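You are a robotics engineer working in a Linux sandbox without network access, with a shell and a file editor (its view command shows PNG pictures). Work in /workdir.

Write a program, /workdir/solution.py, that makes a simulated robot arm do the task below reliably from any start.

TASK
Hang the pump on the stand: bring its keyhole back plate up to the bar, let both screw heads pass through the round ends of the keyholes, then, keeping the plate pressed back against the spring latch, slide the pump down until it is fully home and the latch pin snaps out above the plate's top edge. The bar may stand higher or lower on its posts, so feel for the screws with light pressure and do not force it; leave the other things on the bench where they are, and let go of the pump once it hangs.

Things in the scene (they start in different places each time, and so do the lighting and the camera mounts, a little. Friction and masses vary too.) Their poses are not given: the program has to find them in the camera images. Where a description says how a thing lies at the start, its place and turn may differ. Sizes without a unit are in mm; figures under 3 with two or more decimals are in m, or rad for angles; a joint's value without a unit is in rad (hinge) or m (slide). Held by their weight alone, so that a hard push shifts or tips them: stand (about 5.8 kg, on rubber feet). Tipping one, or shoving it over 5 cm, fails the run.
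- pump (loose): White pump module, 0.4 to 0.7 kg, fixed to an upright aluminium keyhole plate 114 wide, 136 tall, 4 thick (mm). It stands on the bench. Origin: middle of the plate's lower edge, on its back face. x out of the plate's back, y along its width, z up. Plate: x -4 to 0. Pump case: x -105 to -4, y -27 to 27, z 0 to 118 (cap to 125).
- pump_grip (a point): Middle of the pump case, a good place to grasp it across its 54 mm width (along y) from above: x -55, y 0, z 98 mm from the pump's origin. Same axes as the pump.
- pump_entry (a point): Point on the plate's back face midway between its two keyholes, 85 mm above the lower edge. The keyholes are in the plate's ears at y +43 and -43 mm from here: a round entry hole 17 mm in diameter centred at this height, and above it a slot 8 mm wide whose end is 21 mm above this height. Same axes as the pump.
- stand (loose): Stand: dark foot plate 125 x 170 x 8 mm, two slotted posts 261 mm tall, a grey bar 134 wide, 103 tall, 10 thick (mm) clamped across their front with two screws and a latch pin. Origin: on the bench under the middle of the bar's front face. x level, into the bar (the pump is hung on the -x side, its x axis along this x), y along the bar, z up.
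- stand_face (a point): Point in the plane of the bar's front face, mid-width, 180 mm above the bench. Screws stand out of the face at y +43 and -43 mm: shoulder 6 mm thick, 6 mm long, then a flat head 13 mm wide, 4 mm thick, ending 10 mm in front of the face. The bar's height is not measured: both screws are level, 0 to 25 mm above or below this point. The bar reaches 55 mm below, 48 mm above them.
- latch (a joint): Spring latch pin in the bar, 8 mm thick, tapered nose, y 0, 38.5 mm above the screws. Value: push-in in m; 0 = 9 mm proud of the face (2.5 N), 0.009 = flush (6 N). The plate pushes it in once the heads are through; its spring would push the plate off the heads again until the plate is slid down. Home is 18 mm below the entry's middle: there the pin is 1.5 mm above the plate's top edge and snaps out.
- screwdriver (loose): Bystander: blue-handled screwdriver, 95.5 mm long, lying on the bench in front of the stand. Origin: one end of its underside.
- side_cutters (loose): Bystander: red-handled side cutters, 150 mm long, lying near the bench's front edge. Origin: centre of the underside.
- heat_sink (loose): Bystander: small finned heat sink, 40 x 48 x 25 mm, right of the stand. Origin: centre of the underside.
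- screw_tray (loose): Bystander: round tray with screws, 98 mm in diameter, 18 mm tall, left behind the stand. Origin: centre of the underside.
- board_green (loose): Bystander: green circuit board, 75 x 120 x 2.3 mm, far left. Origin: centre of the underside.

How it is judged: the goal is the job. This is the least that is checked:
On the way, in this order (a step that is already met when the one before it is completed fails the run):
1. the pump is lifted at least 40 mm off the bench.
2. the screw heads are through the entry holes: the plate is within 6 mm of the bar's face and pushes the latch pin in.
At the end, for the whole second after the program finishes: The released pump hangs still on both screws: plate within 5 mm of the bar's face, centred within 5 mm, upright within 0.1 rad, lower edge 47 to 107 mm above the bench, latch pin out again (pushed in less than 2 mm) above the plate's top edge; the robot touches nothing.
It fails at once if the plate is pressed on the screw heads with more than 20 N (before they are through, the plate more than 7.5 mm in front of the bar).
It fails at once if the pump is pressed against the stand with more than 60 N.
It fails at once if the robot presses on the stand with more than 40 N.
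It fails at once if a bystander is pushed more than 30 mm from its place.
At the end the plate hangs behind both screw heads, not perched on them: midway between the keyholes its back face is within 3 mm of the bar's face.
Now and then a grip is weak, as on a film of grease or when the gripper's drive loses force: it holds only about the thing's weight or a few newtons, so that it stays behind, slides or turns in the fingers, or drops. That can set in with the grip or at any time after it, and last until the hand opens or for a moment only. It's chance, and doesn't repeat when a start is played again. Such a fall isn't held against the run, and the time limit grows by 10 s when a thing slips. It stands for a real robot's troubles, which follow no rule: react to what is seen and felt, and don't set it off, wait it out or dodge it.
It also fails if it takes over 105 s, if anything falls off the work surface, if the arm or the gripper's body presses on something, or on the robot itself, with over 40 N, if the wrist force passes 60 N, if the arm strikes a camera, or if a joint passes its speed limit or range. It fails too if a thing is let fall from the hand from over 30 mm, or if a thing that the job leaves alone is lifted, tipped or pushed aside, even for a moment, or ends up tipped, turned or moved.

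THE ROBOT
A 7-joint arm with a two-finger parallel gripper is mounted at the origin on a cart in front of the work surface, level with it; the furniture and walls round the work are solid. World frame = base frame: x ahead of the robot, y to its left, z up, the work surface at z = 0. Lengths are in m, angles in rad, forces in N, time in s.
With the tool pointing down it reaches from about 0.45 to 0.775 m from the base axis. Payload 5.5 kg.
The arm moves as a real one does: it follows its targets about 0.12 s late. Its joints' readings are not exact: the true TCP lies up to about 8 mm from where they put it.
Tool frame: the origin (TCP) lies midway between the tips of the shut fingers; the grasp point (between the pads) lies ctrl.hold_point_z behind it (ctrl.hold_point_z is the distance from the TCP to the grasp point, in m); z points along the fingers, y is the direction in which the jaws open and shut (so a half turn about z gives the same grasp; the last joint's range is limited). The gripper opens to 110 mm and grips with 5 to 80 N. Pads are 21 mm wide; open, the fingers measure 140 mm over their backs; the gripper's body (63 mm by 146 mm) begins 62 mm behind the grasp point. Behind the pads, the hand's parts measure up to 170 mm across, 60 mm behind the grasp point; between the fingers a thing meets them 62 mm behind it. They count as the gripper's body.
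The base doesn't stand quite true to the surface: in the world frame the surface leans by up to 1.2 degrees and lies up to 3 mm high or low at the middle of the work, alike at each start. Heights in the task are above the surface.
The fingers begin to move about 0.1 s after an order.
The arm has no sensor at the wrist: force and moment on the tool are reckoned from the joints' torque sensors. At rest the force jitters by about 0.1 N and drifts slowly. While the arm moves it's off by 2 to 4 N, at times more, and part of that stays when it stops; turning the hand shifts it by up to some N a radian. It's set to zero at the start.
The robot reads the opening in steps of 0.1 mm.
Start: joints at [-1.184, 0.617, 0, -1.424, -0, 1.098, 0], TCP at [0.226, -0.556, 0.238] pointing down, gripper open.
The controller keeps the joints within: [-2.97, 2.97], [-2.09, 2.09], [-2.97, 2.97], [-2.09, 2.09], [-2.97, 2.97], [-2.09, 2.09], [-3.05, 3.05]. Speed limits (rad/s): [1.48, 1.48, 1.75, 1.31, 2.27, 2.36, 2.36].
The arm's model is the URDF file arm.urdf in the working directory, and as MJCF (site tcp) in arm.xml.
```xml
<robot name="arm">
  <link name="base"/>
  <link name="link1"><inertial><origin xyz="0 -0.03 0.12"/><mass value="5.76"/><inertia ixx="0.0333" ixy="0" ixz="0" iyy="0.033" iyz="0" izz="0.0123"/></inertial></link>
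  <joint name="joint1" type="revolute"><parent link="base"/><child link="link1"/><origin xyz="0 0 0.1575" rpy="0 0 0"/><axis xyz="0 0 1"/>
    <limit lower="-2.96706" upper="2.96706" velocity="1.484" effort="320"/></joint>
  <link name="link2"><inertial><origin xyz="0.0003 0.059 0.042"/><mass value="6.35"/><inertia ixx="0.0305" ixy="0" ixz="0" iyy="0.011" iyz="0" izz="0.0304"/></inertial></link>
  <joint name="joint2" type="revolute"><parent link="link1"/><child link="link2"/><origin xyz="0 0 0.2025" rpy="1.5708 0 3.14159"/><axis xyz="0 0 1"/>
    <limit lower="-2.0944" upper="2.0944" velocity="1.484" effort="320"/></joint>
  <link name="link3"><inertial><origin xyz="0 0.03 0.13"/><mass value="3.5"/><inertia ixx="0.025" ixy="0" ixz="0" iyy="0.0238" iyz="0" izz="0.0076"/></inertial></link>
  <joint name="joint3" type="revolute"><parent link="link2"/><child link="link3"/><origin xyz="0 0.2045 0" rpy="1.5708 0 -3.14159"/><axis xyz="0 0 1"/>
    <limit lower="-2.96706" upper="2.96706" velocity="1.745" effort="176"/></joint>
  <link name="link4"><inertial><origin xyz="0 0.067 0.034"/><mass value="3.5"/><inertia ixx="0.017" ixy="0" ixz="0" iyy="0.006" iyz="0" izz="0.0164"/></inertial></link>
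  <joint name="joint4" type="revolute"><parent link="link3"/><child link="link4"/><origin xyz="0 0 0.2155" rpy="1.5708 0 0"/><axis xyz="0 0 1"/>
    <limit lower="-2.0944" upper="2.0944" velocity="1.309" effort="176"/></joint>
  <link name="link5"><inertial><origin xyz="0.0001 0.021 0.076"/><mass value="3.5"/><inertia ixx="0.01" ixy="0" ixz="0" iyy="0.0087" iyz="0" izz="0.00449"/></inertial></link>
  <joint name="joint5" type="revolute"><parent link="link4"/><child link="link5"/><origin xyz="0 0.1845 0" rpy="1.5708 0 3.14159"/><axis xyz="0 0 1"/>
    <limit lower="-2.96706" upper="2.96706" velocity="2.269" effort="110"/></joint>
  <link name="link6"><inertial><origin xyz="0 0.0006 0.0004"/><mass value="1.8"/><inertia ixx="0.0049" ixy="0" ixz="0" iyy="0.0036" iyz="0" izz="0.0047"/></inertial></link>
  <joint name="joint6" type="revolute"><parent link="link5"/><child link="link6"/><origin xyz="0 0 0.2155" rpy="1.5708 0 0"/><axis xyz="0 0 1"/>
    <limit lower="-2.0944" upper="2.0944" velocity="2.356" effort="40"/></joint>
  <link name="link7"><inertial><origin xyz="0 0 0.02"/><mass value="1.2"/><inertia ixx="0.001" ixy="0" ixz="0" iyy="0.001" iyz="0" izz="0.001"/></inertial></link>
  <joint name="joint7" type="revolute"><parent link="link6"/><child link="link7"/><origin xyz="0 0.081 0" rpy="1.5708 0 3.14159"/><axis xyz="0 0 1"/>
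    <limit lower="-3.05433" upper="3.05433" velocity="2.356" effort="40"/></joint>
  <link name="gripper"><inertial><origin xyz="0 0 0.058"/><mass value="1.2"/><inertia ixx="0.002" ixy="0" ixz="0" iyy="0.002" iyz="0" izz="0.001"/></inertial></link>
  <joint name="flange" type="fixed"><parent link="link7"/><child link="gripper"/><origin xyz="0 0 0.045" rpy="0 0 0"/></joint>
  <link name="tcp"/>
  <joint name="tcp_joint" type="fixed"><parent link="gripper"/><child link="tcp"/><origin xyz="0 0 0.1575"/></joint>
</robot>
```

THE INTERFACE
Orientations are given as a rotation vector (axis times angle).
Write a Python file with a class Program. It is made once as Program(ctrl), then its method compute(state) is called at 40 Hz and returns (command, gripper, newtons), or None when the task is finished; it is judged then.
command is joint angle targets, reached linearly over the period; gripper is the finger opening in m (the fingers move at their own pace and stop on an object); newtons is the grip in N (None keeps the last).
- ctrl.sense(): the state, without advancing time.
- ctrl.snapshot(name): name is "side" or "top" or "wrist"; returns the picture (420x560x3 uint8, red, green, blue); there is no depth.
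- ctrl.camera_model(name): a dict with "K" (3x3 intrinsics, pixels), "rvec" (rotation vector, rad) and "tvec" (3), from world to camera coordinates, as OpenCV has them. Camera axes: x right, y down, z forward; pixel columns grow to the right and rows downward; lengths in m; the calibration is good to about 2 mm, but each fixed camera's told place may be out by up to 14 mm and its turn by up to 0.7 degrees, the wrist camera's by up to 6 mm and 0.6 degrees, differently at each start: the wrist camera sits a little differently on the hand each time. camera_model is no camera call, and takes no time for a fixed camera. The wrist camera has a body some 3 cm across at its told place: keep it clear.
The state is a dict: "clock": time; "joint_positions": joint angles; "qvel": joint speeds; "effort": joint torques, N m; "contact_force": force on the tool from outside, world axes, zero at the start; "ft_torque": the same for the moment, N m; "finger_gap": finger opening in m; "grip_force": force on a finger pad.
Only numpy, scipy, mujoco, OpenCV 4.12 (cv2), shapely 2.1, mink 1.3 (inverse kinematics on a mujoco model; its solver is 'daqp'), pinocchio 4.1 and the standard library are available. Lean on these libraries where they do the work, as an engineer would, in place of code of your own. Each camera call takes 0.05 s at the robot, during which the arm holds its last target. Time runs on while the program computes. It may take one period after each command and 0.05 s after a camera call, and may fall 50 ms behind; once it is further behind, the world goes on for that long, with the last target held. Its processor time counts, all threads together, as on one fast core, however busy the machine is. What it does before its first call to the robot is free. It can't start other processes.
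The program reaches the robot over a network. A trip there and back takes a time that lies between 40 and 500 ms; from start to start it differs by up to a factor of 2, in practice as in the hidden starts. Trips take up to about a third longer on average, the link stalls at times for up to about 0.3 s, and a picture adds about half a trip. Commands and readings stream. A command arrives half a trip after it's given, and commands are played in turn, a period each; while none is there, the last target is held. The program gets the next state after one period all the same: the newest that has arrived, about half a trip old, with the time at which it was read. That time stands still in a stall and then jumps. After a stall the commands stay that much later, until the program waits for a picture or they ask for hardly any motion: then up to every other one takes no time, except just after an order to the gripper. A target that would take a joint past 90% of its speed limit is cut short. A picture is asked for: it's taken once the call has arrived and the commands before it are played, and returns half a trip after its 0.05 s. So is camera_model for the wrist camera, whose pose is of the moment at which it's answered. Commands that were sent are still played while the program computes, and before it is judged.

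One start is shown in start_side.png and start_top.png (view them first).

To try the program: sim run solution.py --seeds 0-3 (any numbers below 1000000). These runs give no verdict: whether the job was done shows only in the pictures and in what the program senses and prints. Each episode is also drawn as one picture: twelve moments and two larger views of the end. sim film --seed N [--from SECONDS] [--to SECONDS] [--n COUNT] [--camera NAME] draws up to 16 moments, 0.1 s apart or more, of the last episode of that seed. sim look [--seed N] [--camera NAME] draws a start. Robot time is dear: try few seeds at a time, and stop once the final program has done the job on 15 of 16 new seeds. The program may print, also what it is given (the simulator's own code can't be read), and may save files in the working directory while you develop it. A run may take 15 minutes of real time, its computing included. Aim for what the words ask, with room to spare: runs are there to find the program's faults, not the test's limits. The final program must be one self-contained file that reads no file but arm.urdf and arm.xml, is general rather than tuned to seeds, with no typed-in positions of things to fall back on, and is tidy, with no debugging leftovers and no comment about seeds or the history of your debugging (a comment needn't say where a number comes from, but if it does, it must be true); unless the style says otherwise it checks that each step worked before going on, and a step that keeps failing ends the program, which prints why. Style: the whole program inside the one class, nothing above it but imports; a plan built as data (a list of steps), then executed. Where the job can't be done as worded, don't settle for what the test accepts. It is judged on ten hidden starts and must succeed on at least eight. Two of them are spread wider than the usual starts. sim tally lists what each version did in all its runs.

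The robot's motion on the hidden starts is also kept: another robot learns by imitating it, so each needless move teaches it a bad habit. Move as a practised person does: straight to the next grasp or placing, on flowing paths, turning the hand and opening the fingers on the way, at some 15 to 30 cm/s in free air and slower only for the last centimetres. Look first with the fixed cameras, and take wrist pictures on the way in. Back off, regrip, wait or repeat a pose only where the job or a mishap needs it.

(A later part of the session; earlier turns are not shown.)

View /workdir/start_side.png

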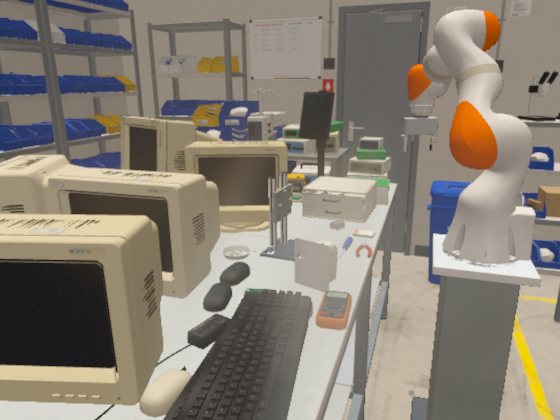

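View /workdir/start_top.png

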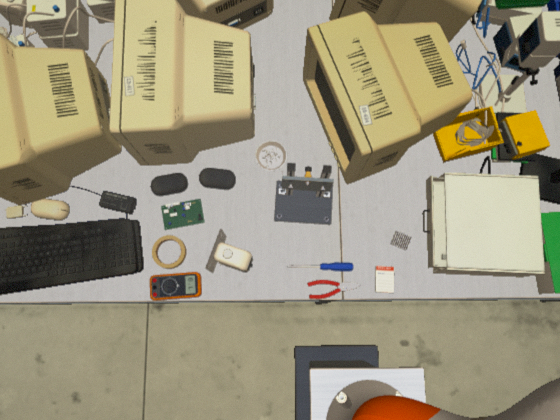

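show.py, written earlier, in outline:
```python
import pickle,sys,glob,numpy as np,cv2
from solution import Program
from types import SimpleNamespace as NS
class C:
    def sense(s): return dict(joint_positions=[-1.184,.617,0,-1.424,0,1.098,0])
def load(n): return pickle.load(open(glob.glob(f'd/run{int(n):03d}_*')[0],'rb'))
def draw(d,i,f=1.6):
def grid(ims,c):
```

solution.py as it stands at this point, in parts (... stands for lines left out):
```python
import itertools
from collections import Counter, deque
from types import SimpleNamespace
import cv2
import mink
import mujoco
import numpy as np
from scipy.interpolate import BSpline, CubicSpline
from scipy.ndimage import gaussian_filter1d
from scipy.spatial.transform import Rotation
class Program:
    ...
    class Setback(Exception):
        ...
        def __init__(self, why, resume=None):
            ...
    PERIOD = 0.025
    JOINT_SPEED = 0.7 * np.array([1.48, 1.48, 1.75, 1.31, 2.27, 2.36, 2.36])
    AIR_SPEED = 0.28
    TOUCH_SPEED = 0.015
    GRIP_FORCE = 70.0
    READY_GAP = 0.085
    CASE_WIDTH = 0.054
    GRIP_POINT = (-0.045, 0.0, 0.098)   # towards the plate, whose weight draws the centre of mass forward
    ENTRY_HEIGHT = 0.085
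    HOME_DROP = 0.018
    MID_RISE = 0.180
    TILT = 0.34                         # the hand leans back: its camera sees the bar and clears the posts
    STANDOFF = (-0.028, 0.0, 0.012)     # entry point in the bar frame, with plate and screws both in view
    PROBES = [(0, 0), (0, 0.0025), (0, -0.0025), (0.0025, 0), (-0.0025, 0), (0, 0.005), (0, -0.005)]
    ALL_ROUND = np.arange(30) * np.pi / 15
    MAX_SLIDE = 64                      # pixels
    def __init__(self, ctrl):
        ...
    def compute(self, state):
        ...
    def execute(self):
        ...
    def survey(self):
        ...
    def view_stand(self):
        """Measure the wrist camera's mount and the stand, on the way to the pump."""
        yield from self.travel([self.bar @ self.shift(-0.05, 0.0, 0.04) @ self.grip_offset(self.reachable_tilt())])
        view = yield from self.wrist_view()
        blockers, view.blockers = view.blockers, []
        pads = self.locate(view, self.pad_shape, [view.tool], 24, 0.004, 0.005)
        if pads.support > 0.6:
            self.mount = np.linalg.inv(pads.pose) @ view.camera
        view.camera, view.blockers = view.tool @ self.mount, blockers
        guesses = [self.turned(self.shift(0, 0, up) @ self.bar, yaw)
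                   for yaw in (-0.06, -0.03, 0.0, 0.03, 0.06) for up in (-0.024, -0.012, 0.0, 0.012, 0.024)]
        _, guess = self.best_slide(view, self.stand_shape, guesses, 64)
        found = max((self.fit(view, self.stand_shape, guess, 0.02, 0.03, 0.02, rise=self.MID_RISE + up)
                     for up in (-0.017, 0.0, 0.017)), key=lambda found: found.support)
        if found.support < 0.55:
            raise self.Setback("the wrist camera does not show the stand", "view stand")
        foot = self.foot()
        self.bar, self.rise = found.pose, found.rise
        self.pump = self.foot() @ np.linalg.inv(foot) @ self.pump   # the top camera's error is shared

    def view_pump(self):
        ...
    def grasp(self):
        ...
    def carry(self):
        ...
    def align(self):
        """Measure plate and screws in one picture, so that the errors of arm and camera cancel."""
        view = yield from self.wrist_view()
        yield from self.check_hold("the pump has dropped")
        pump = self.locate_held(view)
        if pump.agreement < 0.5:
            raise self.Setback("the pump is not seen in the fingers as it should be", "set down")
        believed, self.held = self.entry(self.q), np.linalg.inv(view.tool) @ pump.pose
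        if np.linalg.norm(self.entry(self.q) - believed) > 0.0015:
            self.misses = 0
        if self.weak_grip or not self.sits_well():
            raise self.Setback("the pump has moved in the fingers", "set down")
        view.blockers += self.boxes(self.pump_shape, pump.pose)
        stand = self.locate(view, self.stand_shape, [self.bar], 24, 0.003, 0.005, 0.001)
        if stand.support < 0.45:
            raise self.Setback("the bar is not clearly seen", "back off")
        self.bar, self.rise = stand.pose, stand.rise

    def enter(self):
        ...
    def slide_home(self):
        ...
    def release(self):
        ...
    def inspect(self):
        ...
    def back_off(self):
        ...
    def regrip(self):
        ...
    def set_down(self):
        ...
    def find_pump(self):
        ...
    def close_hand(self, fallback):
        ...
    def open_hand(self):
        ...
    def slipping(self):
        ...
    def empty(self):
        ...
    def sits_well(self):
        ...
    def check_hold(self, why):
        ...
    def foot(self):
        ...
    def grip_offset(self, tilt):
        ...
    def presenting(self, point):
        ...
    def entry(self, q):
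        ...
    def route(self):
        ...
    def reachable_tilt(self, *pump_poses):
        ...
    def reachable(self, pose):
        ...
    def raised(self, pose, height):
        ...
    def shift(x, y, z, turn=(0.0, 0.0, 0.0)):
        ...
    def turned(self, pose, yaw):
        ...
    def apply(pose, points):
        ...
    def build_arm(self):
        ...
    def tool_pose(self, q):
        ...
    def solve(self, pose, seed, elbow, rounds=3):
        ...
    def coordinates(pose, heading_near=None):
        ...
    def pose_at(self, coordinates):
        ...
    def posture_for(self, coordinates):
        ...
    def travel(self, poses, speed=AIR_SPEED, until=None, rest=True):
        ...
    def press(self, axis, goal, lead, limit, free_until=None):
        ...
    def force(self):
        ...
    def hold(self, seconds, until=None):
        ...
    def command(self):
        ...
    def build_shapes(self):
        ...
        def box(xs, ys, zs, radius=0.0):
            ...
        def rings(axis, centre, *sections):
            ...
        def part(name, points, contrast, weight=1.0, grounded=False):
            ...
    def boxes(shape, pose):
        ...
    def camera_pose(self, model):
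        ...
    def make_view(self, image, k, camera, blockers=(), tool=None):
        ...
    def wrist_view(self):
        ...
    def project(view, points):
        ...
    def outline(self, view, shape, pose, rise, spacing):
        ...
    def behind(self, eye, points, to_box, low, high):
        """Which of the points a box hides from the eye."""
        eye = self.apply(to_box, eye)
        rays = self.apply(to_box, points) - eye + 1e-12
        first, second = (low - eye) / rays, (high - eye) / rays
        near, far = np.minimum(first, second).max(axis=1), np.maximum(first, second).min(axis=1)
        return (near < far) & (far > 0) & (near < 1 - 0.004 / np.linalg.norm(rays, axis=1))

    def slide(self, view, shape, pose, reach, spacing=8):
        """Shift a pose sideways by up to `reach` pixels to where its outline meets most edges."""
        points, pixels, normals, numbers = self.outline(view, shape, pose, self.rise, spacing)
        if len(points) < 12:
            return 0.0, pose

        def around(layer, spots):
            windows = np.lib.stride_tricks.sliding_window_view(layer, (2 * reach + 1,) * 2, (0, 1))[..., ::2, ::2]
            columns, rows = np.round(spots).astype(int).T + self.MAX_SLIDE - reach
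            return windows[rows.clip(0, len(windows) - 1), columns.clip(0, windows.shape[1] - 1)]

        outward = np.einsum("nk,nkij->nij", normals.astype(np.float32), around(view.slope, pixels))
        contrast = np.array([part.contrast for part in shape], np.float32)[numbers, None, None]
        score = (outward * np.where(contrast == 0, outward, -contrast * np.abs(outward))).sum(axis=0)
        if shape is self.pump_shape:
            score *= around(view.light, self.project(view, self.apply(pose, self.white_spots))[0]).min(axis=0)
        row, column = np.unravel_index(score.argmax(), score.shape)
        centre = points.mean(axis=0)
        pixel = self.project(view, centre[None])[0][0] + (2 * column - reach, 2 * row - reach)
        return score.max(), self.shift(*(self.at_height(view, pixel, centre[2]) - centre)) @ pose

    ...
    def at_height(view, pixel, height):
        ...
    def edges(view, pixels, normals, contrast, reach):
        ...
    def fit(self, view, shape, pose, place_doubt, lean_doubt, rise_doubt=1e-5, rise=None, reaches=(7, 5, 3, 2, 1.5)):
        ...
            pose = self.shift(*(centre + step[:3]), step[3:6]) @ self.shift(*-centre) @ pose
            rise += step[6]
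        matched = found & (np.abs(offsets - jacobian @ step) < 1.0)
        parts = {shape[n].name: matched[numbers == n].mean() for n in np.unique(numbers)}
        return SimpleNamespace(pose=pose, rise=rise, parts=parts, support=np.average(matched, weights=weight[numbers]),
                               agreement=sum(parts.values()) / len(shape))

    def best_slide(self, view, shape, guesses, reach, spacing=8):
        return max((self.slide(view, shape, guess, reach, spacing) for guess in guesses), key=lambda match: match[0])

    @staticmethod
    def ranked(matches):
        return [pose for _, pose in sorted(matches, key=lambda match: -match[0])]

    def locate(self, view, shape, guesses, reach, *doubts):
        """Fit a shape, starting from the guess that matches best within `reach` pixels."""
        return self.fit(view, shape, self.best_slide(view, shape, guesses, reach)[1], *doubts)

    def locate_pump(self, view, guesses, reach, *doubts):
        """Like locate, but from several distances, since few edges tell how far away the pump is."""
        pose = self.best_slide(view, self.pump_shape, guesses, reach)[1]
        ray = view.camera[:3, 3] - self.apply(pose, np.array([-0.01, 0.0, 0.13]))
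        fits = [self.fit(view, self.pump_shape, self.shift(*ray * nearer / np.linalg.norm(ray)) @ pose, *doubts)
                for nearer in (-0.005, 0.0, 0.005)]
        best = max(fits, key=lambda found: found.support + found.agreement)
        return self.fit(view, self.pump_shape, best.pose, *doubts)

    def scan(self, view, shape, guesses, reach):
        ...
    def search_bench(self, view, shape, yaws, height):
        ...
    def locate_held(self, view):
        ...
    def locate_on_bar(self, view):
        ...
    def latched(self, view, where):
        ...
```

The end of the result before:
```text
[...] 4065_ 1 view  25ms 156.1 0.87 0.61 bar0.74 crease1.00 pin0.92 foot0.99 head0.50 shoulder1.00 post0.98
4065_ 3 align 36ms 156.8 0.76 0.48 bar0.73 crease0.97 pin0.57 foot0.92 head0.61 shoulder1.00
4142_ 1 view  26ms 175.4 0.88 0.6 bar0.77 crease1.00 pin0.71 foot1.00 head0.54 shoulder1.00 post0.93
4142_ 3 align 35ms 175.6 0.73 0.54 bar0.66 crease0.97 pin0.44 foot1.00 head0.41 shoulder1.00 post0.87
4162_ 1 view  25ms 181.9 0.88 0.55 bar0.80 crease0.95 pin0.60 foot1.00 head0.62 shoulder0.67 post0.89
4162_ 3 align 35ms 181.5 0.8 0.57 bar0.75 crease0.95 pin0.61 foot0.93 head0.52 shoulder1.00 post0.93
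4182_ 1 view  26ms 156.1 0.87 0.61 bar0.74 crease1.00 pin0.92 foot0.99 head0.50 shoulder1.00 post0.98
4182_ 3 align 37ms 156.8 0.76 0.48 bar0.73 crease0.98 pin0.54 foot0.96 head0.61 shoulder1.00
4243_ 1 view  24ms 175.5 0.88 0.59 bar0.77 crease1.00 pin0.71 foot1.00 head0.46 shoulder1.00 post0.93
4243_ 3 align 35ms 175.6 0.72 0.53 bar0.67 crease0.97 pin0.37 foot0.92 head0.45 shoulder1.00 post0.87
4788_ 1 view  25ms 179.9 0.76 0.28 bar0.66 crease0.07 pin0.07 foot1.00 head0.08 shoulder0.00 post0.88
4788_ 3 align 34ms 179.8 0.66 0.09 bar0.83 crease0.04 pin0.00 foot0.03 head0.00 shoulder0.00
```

```bash
cd /workdir && python - <<'E'
s=open('solution.py').read()
def rep(a,b):
    global s
    assert s.count(a)==1,a
    s=s.replace(a,b)
rep('''        guesses = [self.turned(self.shift(0, 0, up) @ self.bar, yaw)
                   for yaw in (-0.06, -0.03, 0.0, 0.03, 0.06) for up in (-0.024, -0.012, 0.0, 0.012, 0.024)]
        _, guess = self.best_slide(view, self.stand_shape, guesses, 64)
        found = max((self.fit(view, self.stand_shape, guess, 0.02, 0.03, 0.02, rise=self.MID_RISE + up)
                     for up in (-0.017, 0.0, 0.017)), key=lambda found: found.support)
        if found.support < 0.55:
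''','''        found = self.locate_stand(view, np.linspace(-0.06, 0.06, 5), 64, 0.02, 0.03)
        if found.agreement < 0.4:
''')
rep('''        if stand.support < 0.45:
            raise self.Setback("the bar is not clearly seen", "back off")
''','''        if stand.agreement < 0.35:
            stand = self.locate_stand(view, [0.0], 48, 0.01, 0.005)
        if stand.agreement < 0.3:
            raise self.Setback("the bar and its screws are not clearly seen", "back off")
''')
rep('''    def slide(self, view, shape, pose, reach, spacing=8):''','''    def slide(self, view, shape, pose, reach, spacing=8, rise=None):''')
rep('''self.outline(view, shape, pose, self.rise, spacing)''','''self.outline(view, shape, pose, rise or self.rise, spacing)''')
rep('''    def best_slide(self, view, shape, guesses, reach, spacing=8):
        return max((self.slide(view, shape, guess, reach, spacing) for guess in guesses), key=lambda match: match[0])
''','''    def best_slide(self, view, shape, guesses, reach, spacing=8, rise=None):
        matches = (self.slide(view, shape, guess, reach, spacing, rise) for guess in guesses)
        return max(matches, key=lambda match: match[0])
''')
rep('''    def locate_pump(self''','''    def locate_stand(self, view, yaws, reach, *doubts):
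        """Like locate, but with the bar at several heights, since its edges are easily taken for one another."""
        fits = []
        for rise in self.MID_RISE + np.linspace(-0.03, 0.03, 7):
            guesses = [self.turned(self.foot() @ self.shift(0, 0, rise), yaw) for yaw in yaws]
            _, pose = self.best_slide(view, self.stand_shape, guesses, reach, rise=rise)
            fits.append(self.fit(view, self.stand_shape, pose, *doubts, 0.02, rise))
        best = max(fits, key=lambda found: found.support + found.agreement)
        return self.fit(view, self.stand_shape, best.pose, *doubts, 0.02, best.rise)

    def locate_pump(self''')
open('solution.py','w').write(s)
E
cat > st1.py <<'E'
import pickle,glob,time,numpy as np,sys
from show import P
from multiprocessing import Pool
def old(V):
    g=[P.turned(P.shift(0,0,up)@P.bar,y) for y in(-.06,-.03,0,.03,.06) for up in(-.024,-.012,0,.012,.024)]
    _,g=P.best_slide(V,P.stand_shape,g,64)
    return max((P.fit(V,P.stand_shape,g,.02,.03,.02,rise=.18+u) for u in(-.017,0,.017)),key=lambda f:f.support)
def job(f):
    rng=np.random.default_rng(1);d=pickle.load(open(f,'rb'));v=d['views'][1]
    fs=[x for x in d['fits'] if x[0]==1 and x[1]=='bar']
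    V=P.make_view(v['image'],v['k'],fs[0][4],v['blockers'],v['tool'])
    P.bar,P.rise=fs[1][2],fs[1][3]
    T=P.locate_stand(V,[0.],16,.02,.03);foot=T.pose@P.shift(0,0,-T.rise)
    bo=bn=0;ag=[];err=[];t=0
    for k in range(10):
        F=np.eye(4);F=P.shift(*(foot[:3,3]+rng.uniform(-1,1,3)*[.022,.022,.014]),(0,0,np.arctan2(foot[1,0],foot[0,0])+rng.uniform(-.07,.07)))
        P.rise=.18;P.bar=F@P.shift(0,0,.18)
        o=old(V);t0=time.process_time();n=P.locate_stand(V,np.linspace(-.06,.06,5),64,.02,.03);t+=time.process_time()-t0
        e=lambda r:np.linalg.norm(r.pose[:3,3]-T.pose[:3,3])
        bo+=e(o)>.002;bn+=e(n)>.002;ag.append(n.agreement);err.append(e(n))
    s=f'{f[5:10]} rise {T.rise*1e3:.1f} old bad {bo} new bad {bn} minag {min(ag):.2f} maxerr {max(err)*1e3:.1f} t {t/10:.2f}'
    al=[i for i,v in enumerate(d['views']) if v['stage']=='align' and any(x[0]==i and x[1]=='bar' for x in d['fits'])]
    if al:
        i=al[0];v=d['views'][i];x=[x for x in d['fits'] if x[0]==i and x[1]=='bar'][0]
        V=P.make_view(v['image'],v['k'],x[4],v['blockers'],v['tool'])
        V.blockers+=P.boxes(P.pump_shape,[x for x in d['fits'] if x[0]==i and x[1]=='plate'][-1][2])
        P.bar,P.rise=T.pose,T.rise
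        A=P.locate(V,P.stand_shape,[P.bar],24,.003,.005,.001);s+=f' | align ag {A.agreement:.2f}'
        es=[];fb=0
        for k in range(6):
            P.bar=A.pose@P.shift(*rng.uniform(-1,1,3)*[.004,.004,.005])
            n=P.locate(V,P.stand_shape,[P.bar],24,.003,.005,.001)
            if n.agreement<.35: fb+=1;n=P.locate_stand(V,[0.],48,.01,.005)
            es.append((round(np.linalg.norm(n.pose[:3,3]-A.pose[:3,3])*1e3,1),round(n.agreement,2)))
        s+=f' worst {max(es)[0]} ag {max(es)[1]} fb {fb}'
        P.bar=A.pose@P.shift(.003,-.003,.18-A.rise);P.rise=.18
        n=P.locate_stand(V,[0.],48,.01,.005);s+=f' | search {np.linalg.norm(n.pose[:3,3]-A.pose[:3,3])*1e3:.1f} {n.agreement:.2f}'
    return s
if __name__=='__main__':
    with Pool(4) as p:
        for s in p.imap(job,[f for f in sorted(glob.glob('d/run*.pk')) if f[5:9] not in('4142','4162','4182','4243')]): print(s)
E
OMP_NUM_THREADS=1 OPENBLAS_NUM_THREADS=1 python st1.py
```

```text
multiprocessing.pool.RemoteTraceback: 
"""
Traceback (most recent call last):
  File "/workdir/st1.py", line 12, in job
    P.bar,P.rise=fs[1][2],fs[1][3]
                 ~~^^^
IndexError: list index out of range
"""

The above exception was the direct cause of the following exception:

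Traceback (most recent call last):
  File "/workdir/st1.py", line 41, in <module>
    for s in p.imap(job,[f for f in sorted(glob.glob('d/run*.pk')) if f[5:9] not in('4142','4162','4182','4243')]): print(s)
             ~~~~~~^^^^^^^^^^^^^^^^^^^^^^^^^^^^^^^^^^^^^^^^^^^^^^^^^^^^^^^^^^^^^^^^^^^^^^^^^^^^^^^^^^^^^^^^^^^^^^^
IndexError: list index out of range
```

```bash
cd /workdir && sed -i 's/P.bar,P.rise=fs\[1\]\[2\],fs\[1\]\[3\]/P.bar,P.rise=fs[len(fs)\/\/2][2:4]/' st1.py && OMP_NUM_THREADS=1 OPENBLAS_NUM_THREADS=1 python st1.py
```

```text
000_3 rise 197.8 old bad 0 new bad 0 minag 0.60 maxerr 0.0 t 0.73
001_3 rise 202.7 old bad 3 new bad 0 minag 0.59 maxerr 0.0 t 0.70 | align ag 0.53 worst 0.0 ag 0.54 fb 0 | search 0.0 0.52
002_3 rise 203.1 old bad 5 new bad 0 minag 0.54 maxerr 0.0 t 0.72 | align ag 0.52 worst 0.1 ag 0.52 fb 0 | search 0.0 0.51
003_3 rise 169.2 old bad 3 new bad 0 minag 0.58 maxerr 0.1 t 0.72 | align ag 0.48 worst 0.0 ag 0.47 fb 0 | search 0.1 0.48
3430_ rise 157.1 old bad 2 new bad 0 minag 0.59 maxerr 0.1 t 0.73 | align ag 0.48 worst 0.1 ag 0.48 fb 0 | search 0.1 0.48
3431_ rise 173.9 old bad 0 new bad 0 minag 0.60 maxerr 0.1 t 0.73 | align ag 0.45 worst 0.0 ag 0.46 fb 0 | search 0.1 0.46
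3433_ rise 203.8 old bad 3 new bad 1 minag 0.23 maxerr 37.8 t 0.72 | align ag 0.53 worst 0.1 ag 0.54 fb 0 | search 0.1 0.53
3436_ rise 167.4 old bad 2 new bad 1 minag 0.25 maxerr 17.4 t 0.76 | align ag 0.44 worst 0.0 ag 0.44 fb 0 | search 0.1 0.47
3464_ rise 170.7 old bad 2 new bad 0 minag 0.58 maxerr 0.1 t 0.79 | align ag 0.46 worst 0.0 ag 0.46 fb 0 | search 0.0 0.47
3467_ rise 162.0 old bad 0 new bad 0 minag 0.58 maxerr 0.0 t 0.78 | align ag 0.45 worst 0.1 ag 0.45 fb 0 | search 0.0 0.47
3475_ rise 188.0 old bad 1 new bad 0 minag 0.53 maxerr 0.1 t 0.79 | align ag 0.51 worst 0.2 ag 0.52 fb 0 | search 0.1 0.52
3483_ rise 178.1 old bad 0 new bad 0 minag 0.60 maxerr 0.1 t 0.82 | align ag 0.46 worst 0.0 ag 0.46 fb 0 | search 0.0 0.46
3632_ rise 180.7 old bad 1 new bad 0 minag 0.59 maxerr 0.0 t 0.82 | align ag 0.45 worst 0.1 ag 0.45 fb 0 | search 0.0 0.46
3656_ rise 166.2 old bad 4 new bad 0 minag 0.54 maxerr 0.0 t 0.85 | align ag 0.42 worst 0.3 ag 0.42 fb 0 | search 0.2 0.43
3676_ rise 173.7 old bad 0 new bad 0 minag 0.60 maxerr 0.0 t 0.85 | align ag 0.49 worst 0.0 ag 0.48 fb 0 | search 0.0 0.49
3698_ rise 187.6 old bad 1 new bad 1 minag 0.32 maxerr 28.8 t 0.82 | align ag 0.44 worst 0.1 ag 0.45 fb 0 | search 0.1 0.46
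3842_ rise 182.7 old bad 0 new bad 0 minag 0.57 maxerr 0.0 t 0.85 | align ag 0.44 worst 0.0 ag 0.43 fb 0 | search 0.0 0.47
3862_ rise 191.6 old bad 2 new bad 0 minag 0.58 maxerr 0.0 t 0.88 | align ag 0.48 worst 0.0 ag 0.49 fb 0 | search 0.0 0.48
3882_ rise 176.1 old bad 0 new bad 0 minag 0.57 maxerr 0.0 t 0.84 | align ag 0.54 worst 0.1 ag 0.54 fb 0 | search 0.0 0.53
3903_ rise 195.4 old bad 1 new bad 1 minag 0.24 maxerr 14.6 t 0.86 | align ag 0.50 worst 0.1 ag 0.5 fb 0 | search 0.0 0.50
4005_ rise 165.9 old bad 2 new bad 0 minag 0.57 maxerr 0.1 t 0.81 | align ag 0.45 worst 0.1 ag 0.45 fb 0 | search 0.0 0.45
4025_ rise 175.4 old bad 0 new bad 0 minag 0.59 maxerr 0.0 t 0.80 | align ag 0.55 worst 0.1 ag 0.55 fb 0 | search 0.0 0.55
4045_ rise 181.9 old bad 0 new bad 0 minag 0.55 maxerr 0.1 t 0.80 | align ag 0.57 worst 0.1 ag 0.57 fb 0 | search 0.0 0.57
4065_ rise 156.1 old bad 1 new bad 0 minag 0.61 maxerr 0.1 t 0.81 | align ag 0.48 worst 0.0 ag 0.48 fb 0 | search 0.0 0.49
4788_ rise 204.4 old bad 3 new bad 1 minag 0.24 maxerr 25.9 t 0.76 | align ag 0.54 worst 0.0 ag 0.55 fb 0 | search 0.0 0.47
```

```bash
cd /workdir && python - <<'E'
s=open('solution.py').read()
def rep(a,b):
    global s
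    assert s.count(a)==1,a
    s=s.replace(a,b)
rep('''        for rise in self.MID_RISE + np.linspace(-0.03, 0.03, 7):
            guesses = [self.turned(self.foot() @ self.shift(0, 0, rise), yaw) for yaw in yaws]
            _, pose = self.best_slide(view, self.stand_shape, guesses, reach, rise=rise)
            fits.append(self.fit(view, self.stand_shape, pose, *doubts, 0.02, rise))
        best = max(fits, key=lambda found: found.support + found.agreement)
''','''        for bench in (0.0, -0.01, 0.01, -0.02, 0.02):
            for rise in self.MID_RISE + np.linspace(-0.024, 0.024, 5):
                guesses = [self.foot() @ self.shift(0, 0, bench + rise, (0, 0, yaw)) for yaw in yaws]
                _, pose = self.best_slide(view, self.stand_shape, guesses, reach, rise=rise)
                fits.append(self.fit(view, self.stand_shape, pose, *doubts, 0.02, rise))
            best = max(fits, key=lambda found: found.support + found.agreement)
            if best.agreement > 0.45:
                break
''')
rep('self.locate_stand(view, np.linspace(-0.06, 0.06, 5), 64, 0.02, 0.03)','self.locate_stand(view, (-0.045, 0.0, 0.045), 64, 0.02, 0.03)')
rep('self.locate_stand(view, [0.0], 48,','self.locate_stand(view, (0.0,), 48,')
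open('solution.py','w').write(s)
E
sed -i 's/np.linspace(-.06,.06,5),64/(-.045,0,.045),64/; s/o=old(V);/o=T;/; s/range(10)/range(20)/; s/t\/10/t\/20/' st1.py; OMP_NUM_THREADS=1 OPENBLAS_NUM_THREADS=1 python st1.py
```

```text
000_3 rise 197.8 old bad 0 new bad 0 minag 0.60 maxerr 0.0 t 0.52
001_3 rise 202.7 old bad 0 new bad 0 minag 0.59 maxerr 0.1 t 0.53 | align ag 0.52 worst 0.1 ag 0.53 fb 0 | search 0.0 0.52
002_3 rise 203.1 old bad 0 new bad 0 minag 0.54 maxerr 0.0 t 0.43 | align ag 0.52 worst 0.0 ag 0.52 fb 0 | search 0.0 0.51
003_3 rise 169.2 old bad 0 new bad 0 minag 0.58 maxerr 0.1 t 0.42 | align ag 0.48 worst 0.0 ag 0.47 fb 0 | search 0.0 0.48
3430_ rise 157.1 old bad 0 new bad 0 minag 0.59 maxerr 0.1 t 0.43 | align ag 0.48 worst 0.1 ag 0.48 fb 0 | search 0.1 0.48
3431_ rise 173.9 old bad 0 new bad 0 minag 0.59 maxerr 0.1 t 0.41 | align ag 0.45 worst 0.0 ag 0.45 fb 0 | search 0.1 0.46
3433_ rise 203.8 old bad 0 new bad 0 minag 0.58 maxerr 0.0 t 0.60 | align ag 0.54 worst 0.1 ag 0.53 fb 0 | search 0.1 0.53
3436_ rise 167.4 old bad 0 new bad 0 minag 0.58 maxerr 0.1 t 0.42 | align ag 0.43 worst 0.0 ag 0.44 fb 0 | search 0.1 0.47
3464_ rise 170.7 old bad 0 new bad 0 minag 0.58 maxerr 0.1 t 0.44 | align ag 0.46 worst 0.0 ag 0.46 fb 0 | search 0.0 0.47
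3467_ rise 162.0 old bad 0 new bad 0 minag 0.58 maxerr 0.0 t 0.42 | align ag 0.45 worst 0.0 ag 0.46 fb 0 | search 0.0 0.47
3475_ rise 188.0 old bad 0 new bad 0 minag 0.53 maxerr 0.1 t 0.44 | align ag 0.51 worst 0.1 ag 0.52 fb 0 | search 0.1 0.52
3483_ rise 178.1 old bad 0 new bad 0 minag 0.60 maxerr 0.1 t 0.44 | align ag 0.46 worst 0.0 ag 0.46 fb 0 | search 0.0 0.46
3632_ rise 180.7 old bad 0 new bad 0 minag 0.58 maxerr 0.0 t 0.47 | align ag 0.46 worst 0.1 ag 0.45 fb 0 | search 0.0 0.46
3656_ rise 166.2 old bad 0 new bad 0 minag 0.54 maxerr 0.0 t 0.43 | align ag 0.42 worst 0.6 ag 0.4 fb 0 | search 0.2 0.42
3676_ rise 173.7 old bad 0 new bad 0 minag 0.60 maxerr 0.0 t 0.43 | align ag 0.49 worst 0.0 ag 0.49 fb 0 | search 0.0 0.49
3698_ rise 187.6 old bad 0 new bad 0 minag 0.57 maxerr 0.0 t 0.47 | align ag 0.45 worst 0.1 ag 0.45 fb 0 | search 0.1 0.46
3842_ rise 182.7 old bad 0 new bad 0 minag 0.57 maxerr 0.1 t 0.43 | align ag 0.44 worst 0.0 ag 0.43 fb 0 | search 0.0 0.48
3862_ rise 191.6 old bad 0 new bad 0 minag 0.58 maxerr 0.1 t 0.44 | align ag 0.49 worst 0.0 ag 0.49 fb 0 | search 0.0 0.48
3882_ rise 176.1 old bad 0 new bad 0 minag 0.56 maxerr 0.1 t 0.42 | align ag 0.53 worst 0.1 ag 0.54 fb 0 | search 0.0 0.53
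3903_ rise 195.4 old bad 0 new bad 0 minag 0.51 maxerr 0.0 t 0.61 | align ag 0.50 worst 0.1 ag 0.49 fb 0 | search 0.0 0.50
4005_ rise 165.9 old bad 0 new bad 0 minag 0.57 maxerr 0.0 t 0.41 | align ag 0.45 worst 0.1 ag 0.45 fb 0 | search 0.0 0.44
4025_ rise 175.4 old bad 0 new bad 0 minag 0.59 maxerr 0.1 t 0.42 | align ag 0.54 worst 0.1 ag 0.54 fb 0 | search 0.0 0.55
4045_ rise 181.9 old bad 0 new bad 0 minag 0.55 maxerr 0.1 t 0.42 | align ag 0.57 worst 0.1 ag 0.57 fb 0 | search 0.0 0.57
4065_ rise 156.1 old bad 0 new bad 0 minag 0.61 maxerr 0.0 t 0.44 | align ag 0.47 worst 0.1 ag 0.48 fb 0 | search 0.1 0.49
4788_ rise 204.4 old bad 0 new bad 0 minag 0.55 maxerr 0.1 t 0.62 | align ag 0.54 worst 0.0 ag 0.55 fb 0 | search 0.0 0.47
```

```bash
cd /workdir && cat > st2.py <<'E'
import pickle,glob,time,numpy as np,sys
from show import P
from multiprocessing import Pool
def job(f):
    rng=np.random.default_rng(2);d=pickle.load(open(f,'rb'))
    i=[i for i,v in enumerate(d['views']) if v['stage']=='view pump'][0];v=d['views'][i]
    x=[x for x in d['fits'] if x[0]==i and x[1]=='plate'][-1]
    V=P.make_view(v['image'],v['k'],x[4],v['blockers'],v['tool'])
    T=P.locate_pump(V,[x[2]],8,(.01,.01,.004),.02);g=np.array(P.GRIP_POINT);R=[]
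    for k in range(12):
        G=T.pose@P.shift(*g)@P.shift(*rng.uniform(-1,1,3)*[.018,.018,.007],rng.uniform(-1,1,3)*[.02,.02,.15])@P.shift(*-g)
        n=P.locate_pump(V,[P.turned(G,y) for y in np.linspace(-.15,.15,7)],56,(.01,.01,.004),.02)
        D=np.linalg.inv(T.pose)@n.pose
        R.append((round(np.linalg.norm(P.apply(D,g)-g)*1e3,1),round(abs(np.arctan2(D[1,0],D[0,0])),3),round(n.agreement,2)))
    return f'{f[5:10]} ag {T.agreement:.2f} '+' '.join(str(tuple(map(float,r))) for r in sorted(R)[-3:])
if __name__=='__main__':
    with Pool(4) as p:
        for s in p.imap(job,[f for f in sorted(glob.glob('d/run*.pk')) if f[5:9] not in('4142','4162','4182','4243')]): print(s)
E
OMP_NUM_THREADS=1 OPENBLAS_NUM_THREADS=1 python st2.py; cat tt.py
```

```text
000_3 ag 0.85 (0.0, 0.0, 0.87) (0.0, 0.0, 0.87) (0.0, 0.0, 0.88)
001_3 ag 0.85 (0.1, 0.0, 0.84) (0.1, 0.0, 0.87) (0.1, 0.0, 0.88)
002_3 ag 0.91 (0.0, 0.0, 0.91) (0.0, 0.0, 0.91) (0.0, 0.0, 0.91)
003_3 ag 0.95 (0.0, 0.0, 0.95) (0.0, 0.0, 0.95) (0.0, 0.0, 0.95)
3430_ ag 0.94 (0.1, 0.0, 0.92) (0.1, 0.0, 0.92) (0.1, 0.0, 0.95)
3431_ ag 0.80 (0.3, 0.0, 0.75) (0.3, 0.0, 0.75) (0.3, 0.0, 0.75)
3433_ ag 0.85 (0.0, 0.0, 0.87) (0.1, 0.0, 0.84) (0.1, 0.0, 0.86)
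3436_ ag 0.96 (0.1, 0.0, 0.97) (0.3, 0.0, 0.93) (0.3, 0.0, 0.93)
3464_ ag 0.78 (2.2, 0.001, 0.8) (2.2, 0.001, 0.8) (2.3, 0.001, 0.79)
3467_ ag 0.93 (0.1, 0.0, 0.93) (0.2, 0.0, 0.93) (0.2, 0.0, 0.93)
3475_ ag 0.85 (0.0, 0.0, 0.86) (0.0, 0.0, 0.86) (0.0, 0.0, 0.86)
3483_ ag 0.84 (0.1, 0.0, 0.86) (0.2, 0.0, 0.84) (0.2, 0.0, 0.86)
3632_ ag 0.91 (0.0, 0.0, 0.92) (0.0, 0.0, 0.92) (0.1, 0.0, 0.92)
3656_ ag 0.85 (0.1, 0.0, 0.86) (0.1, 0.0, 0.86) (0.1, 0.0, 0.86)
3676_ ag 0.91 (0.0, 0.0, 0.9) (0.0, 0.0, 0.91) (0.0, 0.0, 0.91)
3698_ ag 0.91 (0.0, 0.0, 0.93) (0.0, 0.0, 0.94) (0.1, 0.0, 0.93)
3842_ ag 0.93 (0.0, 0.0, 0.93) (0.0, 0.0, 0.93) (0.0, 0.0, 0.93)
3862_ ag 0.91 (0.1, 0.0, 0.92) (0.1, 0.0, 0.92) (0.1, 0.0, 0.94)
3882_ ag 0.92 (0.0, 0.0, 0.94) (0.0, 0.0, 0.94) (0.1, 0.0, 0.95)
3903_ ag 0.82 (0.3, 0.0, 0.8) (0.4, 0.0, 0.83) (0.7, 0.0, 0.84)
4005_ ag 0.73 (1.9, 0.001, 0.76) (1.9, 0.001, 0.8) (2.0, 0.001, 0.82)
4025_ ag 0.92 (0.1, 0.0, 0.92) (0.1, 0.0, 0.93) (0.1, 0.0, 0.93)
4045_ ag 0.80 (0.4, 0.0, 0.82) (0.5, 0.001, 0.77) (0.8, 0.0, 0.79)
4065_ ag 0.91 (0.0, 0.0, 0.92) (0.0, 0.0, 0.92) (2.9, 0.002, 0.91)
4788_ ag 0.82 (0.0, 0.0, 0.82) (0.1, 0.0, 0.82) (0.1, 0.0, 0.82)
from show import *
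m=pickle.load(open('d/probe_0.pk','rb'))['top_m'];P.rise=.18
a,b=map(int,sys.argv[1:3])
for s in range(a,b):
    im=cv2.imread(f'looks/top_{s}.png');v=P.make_view(im[:,:,::-1],m['K'],P.camera_pose(m))
    A=P.scan(v,P.stand_shape,np.linspace(-.7,.7,8),.18);B=max(P.scan(v,P.pump_shape,np.arange(30)*np.pi/15,0),key=lambda f:sum(f.parts.values()))
    sc=lambda f:P.slide(v,P.stand_shape,f.pose,2,3)[0]
    r=max([sc(f) for f in A if np.linalg.norm(f.pose[:2,3]-A[0].pose[:2,3])>.05])
    print(s,*A[0].pose[:2,3].round(2),round(A[0].support,2),round(float(sc(A[0])/r),2),'|',*B.pose[:2,3].round(2),round(B.support,2))
```

```bash
cd /workdir && cat > tt.py <<'E'
from show import *
from multiprocessing import Pool
m=pickle.load(open('d/probe_0.pk','rb'))['top_m'];P.rise=.18
def job(f):
    im=cv2.imread(f);v=P.make_view(im[:,:,::-1],m['K'],P.camera_pose(m))
    A=next(P.search_bench(v,P.stand_shape,np.linspace(-.7,.7,8),.18));B=max(P.search_bench(v,P.pump_shape,P.ALL_ROUND,0.),key=lambda f:f.agreement)
    return np.r_[A.pose[:2,3],np.arctan2(A.pose[1,0],A.pose[0,0]),A.support,B.pose[:2,3],B.agreement]
if __name__=='__main__':
    with Pool(4) as p: R=np.array(p.map(job,sorted(glob.glob('looks/top_*.png'))))
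    print(len(R));print(np.percentile(R,[0,2,50,98,100],axis=0).round(2))
E
OMP_NUM_THREADS=1 OPENBLAS_NUM_THREADS=1 python tt.py; sim run solution.py --seeds 215 | grep -v drawn
```

```text
120
[[ 0.52 -0.05 -0.37  0.53  0.43  0.18  0.63]
 [ 0.54 -0.01 -0.29  0.54  0.44  0.21  0.68]
 [ 0.6   0.09 -0.01  0.68  0.52  0.34  0.86]
 [ 0.66  0.23  0.26  0.78  0.58  0.47  0.97]
 [ 0.67  0.25  0.34  0.8   0.59  0.48  1.  ]]
seed 215: ran (22.26 s, 1.29 s of it while the program computed)
  peaks (forces smoothed over 0.04 s; joint_speed as a share of its limit): {'wrist_N': 23.74, 'joint_speed': 0.67}
  printed:
    the pump hangs on both screws, latched
1 run
```

```bash
cd /workdir && sim run solution.py --seeds 300-307 | grep -v drawn
```

```text
seed 300: ran (23.92 s, 1.21 s of it while the program computed)
  peaks (forces smoothed over 0.04 s; joint_speed as a share of its limit): {'wrist_N': 28.31, 'joint_speed': 0.7}
  printed:
    the pump hangs on both screws, latched
seed 301: ran (25.48 s, 2.21 s of it while the program computed)
  peaks (forces smoothed over 0.04 s; joint_speed as a share of its limit): {'wrist_N': 28.52, 'joint_speed': 0.7}
  printed:
    the pump hangs on both screws, latched
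seed 302: ran (22.86 s, 1.53 s of it while the program computed)
  peaks (forces smoothed over 0.04 s; joint_speed as a share of its limit): {'wrist_N': 23.86, 'joint_speed': 0.7}
  printed:
    the pump hangs on both screws, latched
seed 303: ran (25.4 s, 1.12 s of it while the program computed)
  peaks (forces smoothed over 0.04 s; joint_speed as a share of its limit): {'wrist_N': 28.28, 'joint_speed': 0.7}
  printed:
    the pump hangs on both screws, latched
seed 304: ran (24.22 s, 1.22 s of it while the program computed)
  peaks (forces smoothed over 0.04 s; joint_speed as a share of its limit): {'wrist_N': 28.83, 'joint_speed': 0.7}
  printed:
    the pump hangs on both screws, latched
seed 305: ran (23.12 s, 1.54 s of it while the program computed)
  peaks (forces smoothed over 0.04 s; joint_speed as a share of its limit): {'wrist_N': 25.9, 'joint_speed': 0.7}
  printed:
    the pump hangs on both screws, latched
seed 306: ran (24.97 s, 1.31 s of it while the program computed)
  peaks (forces smoothed over 0.04 s; joint_speed as a share of its limit): {'wrist_N': 28.67, 'joint_speed': 0.7}
  printed:
    the pump hangs on both screws, latched
seed 307: ran (26.67 s, 1.25 s of it while the program computed)
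  peaks (forces smoothed over 0.04 s; joint_speed as a share of its limit): {'wrist_N': 27.91, 'joint_speed': 0.7}
  printed:
    the pump hangs on both screws, latched
8 run
```

```bash
cd /workdir && sim run solution.py --seeds 308-315 | grep -v drawn; sim tally | tail -3; python - <<'E'
import cv2,glob,numpy as np
fs=sorted(glob.glob('pics/film_*_3[01][0-9].png'),key=lambda f:f[-7:])
ims=[]
for f in fs:
    im=cv2.imread(f)[675:1035,120:560];im=cv2.convertScaleAbs(im,alpha=1.25);cv2.putText(im,f[-7:-4],(5,350),0,.8,(0,255,255),2);ims.append(im)
cv2.imwrite('v.png',np.vstack([np.hstack(ims[i:i+4]) for i in range(0,16,4)]))
E
```

View /workdir/v.png

```text
seed 308: ran (24.29 s, 1.31 s of it while the program computed)
  peaks (forces smoothed over 0.04 s; joint_speed as a share of its limit): {'wrist_N': 22.1, 'joint_speed': 0.7}
  printed:
    the pump hangs on both screws, latched
seed 309: ran (23.01 s, 1.28 s of it while the program computed)
  peaks (forces smoothed over 0.04 s; joint_speed as a share of its limit): {'wrist_N': 21.67, 'joint_speed': 0.7}
  printed:
    the pump hangs on both screws, latched
seed 310: ran (24.29 s, 1.37 s of it while the program computed)
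  peaks (forces smoothed over 0.04 s; joint_speed as a share of its limit): {'wrist_N': 26.87, 'joint_speed': 0.69}
  printed:
    the pump hangs on both screws, latched
seed 311: ran (24.02 s, 1.32 s of it while the program computed)
  peaks (forces smoothed over 0.04 s; joint_speed as a share of its limit): {'wrist_N': 30.57, 'joint_speed': 0.51}
  printed:
    the pump hangs on both screws, latched
seed 312: ran (22.49 s, 1.3 s of it while the program computed)
  peaks (forces smoothed over 0.04 s; joint_speed as a share of its limit): {'wrist_N': 22.25, 'joint_speed': 0.5}
  printed:
    the pump hangs on both screws, latched
seed 313: ran (23.32 s, 1.3 s of it while the program computed)
  peaks (forces smoothed over 0.04 s; joint_speed as a share of its limit): {'wrist_N': 26.28, 'joint_speed': 0.48}
  printed:
    the pump hangs on both screws, latched
seed 314: ran (21.81 s, 1.31 s of it while the program computed)
  peaks (forces smoothed over 0.04 s; joint_speed as a share of its limit): {'wrist_N': 25.52, 'joint_speed': 0.5}
  printed:
    the pump hangs on both screws, latched
seed 315: ran (22.97 s, 1.33 s of it while the program computed)
  peaks (forces smoothed over 0.04 s; joint_speed as a share of its limit): {'wrist_N': 27.09, 'joint_speed': 0.7}
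  printed:
    the pump hangs on both screws, latched
8 run
version 22, solution.py: 16 runs, on seeds 200-215; peak wrist force 30 N, highest fall 3 mm, largest shift of a thing to be left alone 0 mm
version 23, dev.py: 1 runs, on seeds 215; peak wrist force 13 N, highest fall 0 mm, largest shift of a thing to be left alone 0 mm
version 24, solution.py as it stands: 17 runs, on seeds 215,300-315; peak wrist force 31 N, highest fall 0 mm, largest shift of a thing to be left alone 0 mm
```

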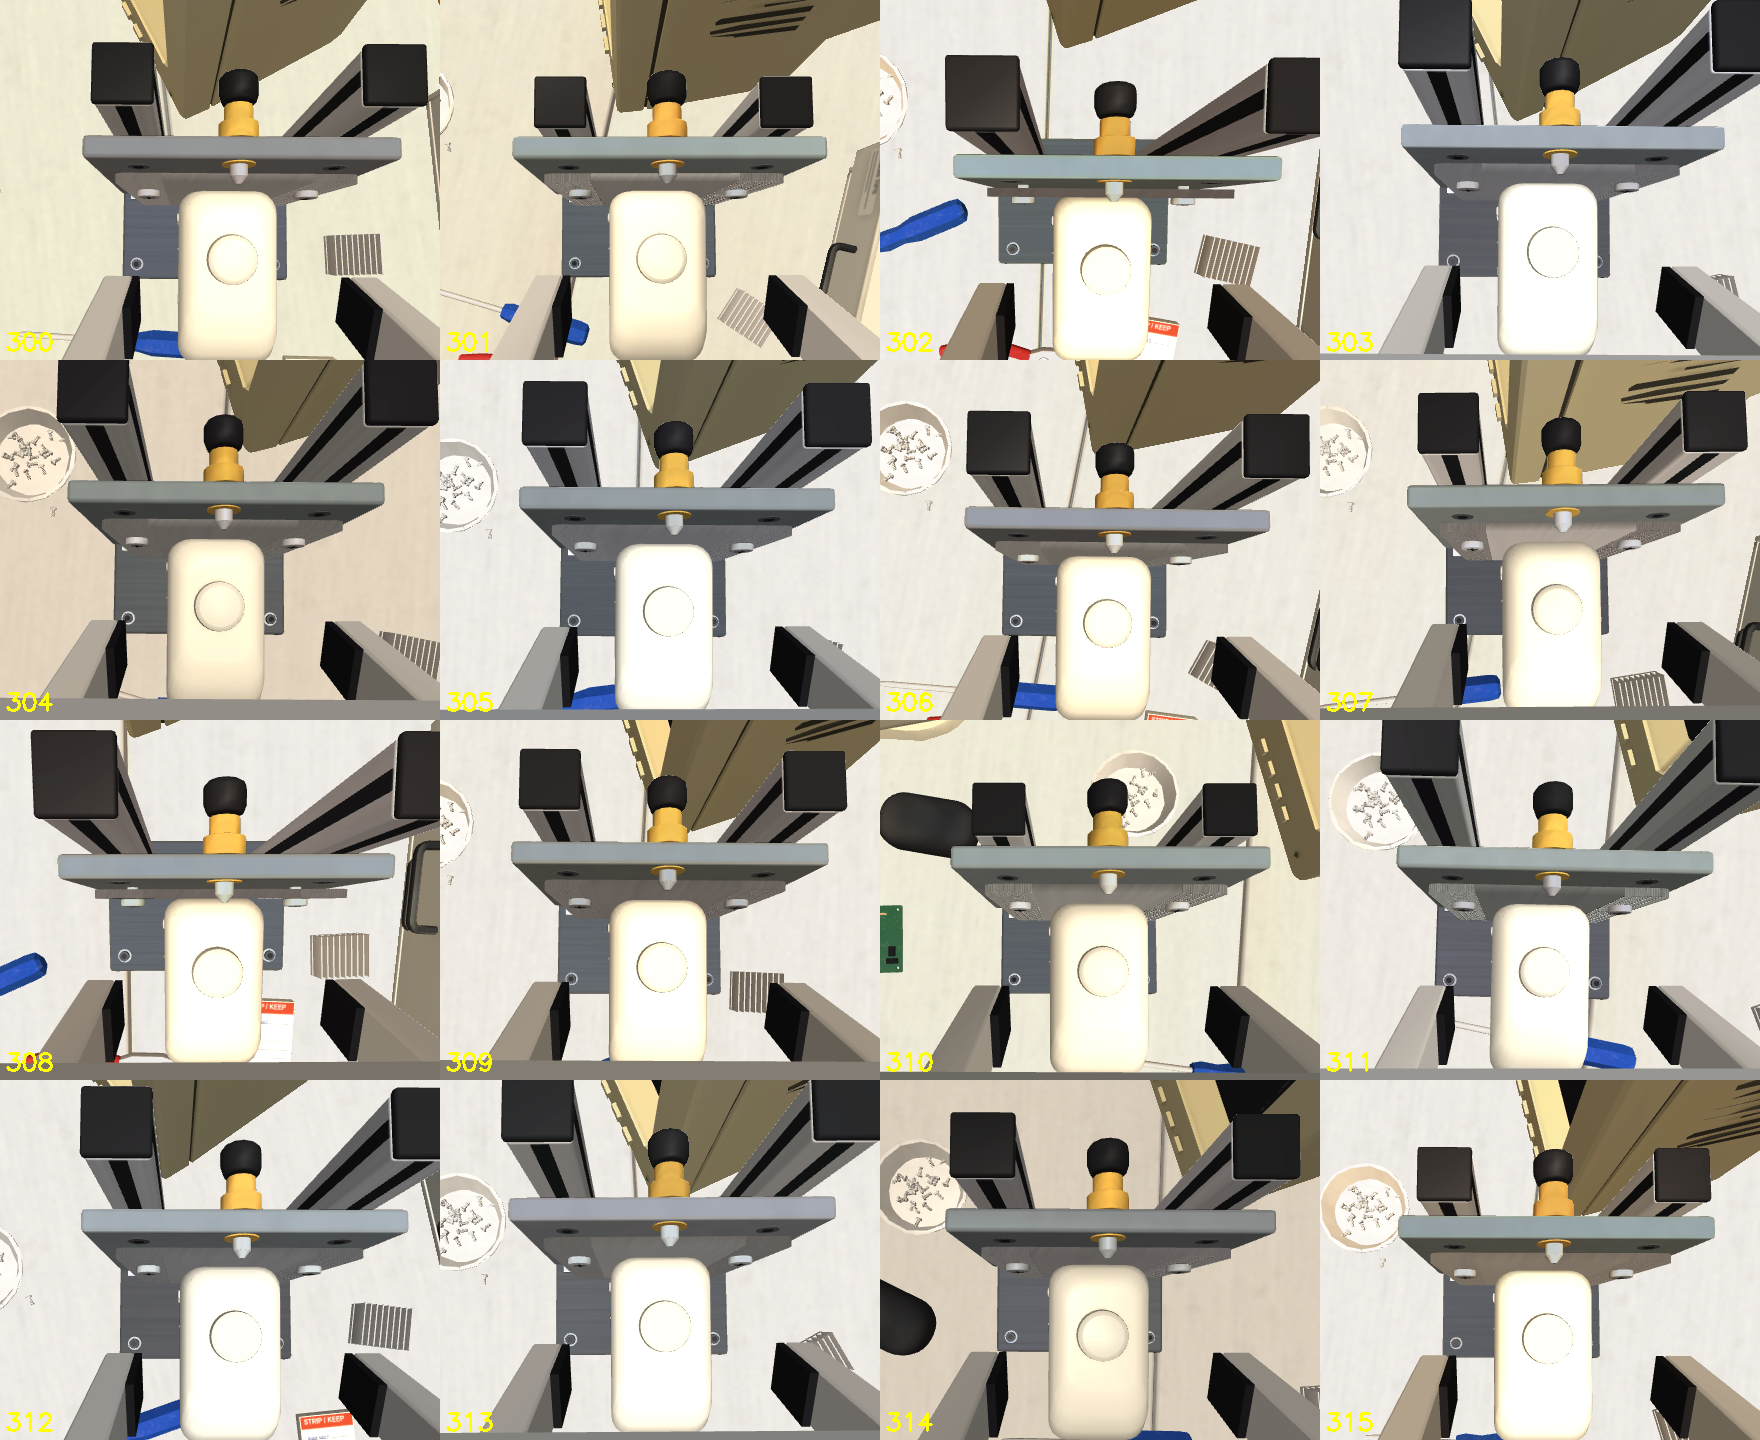

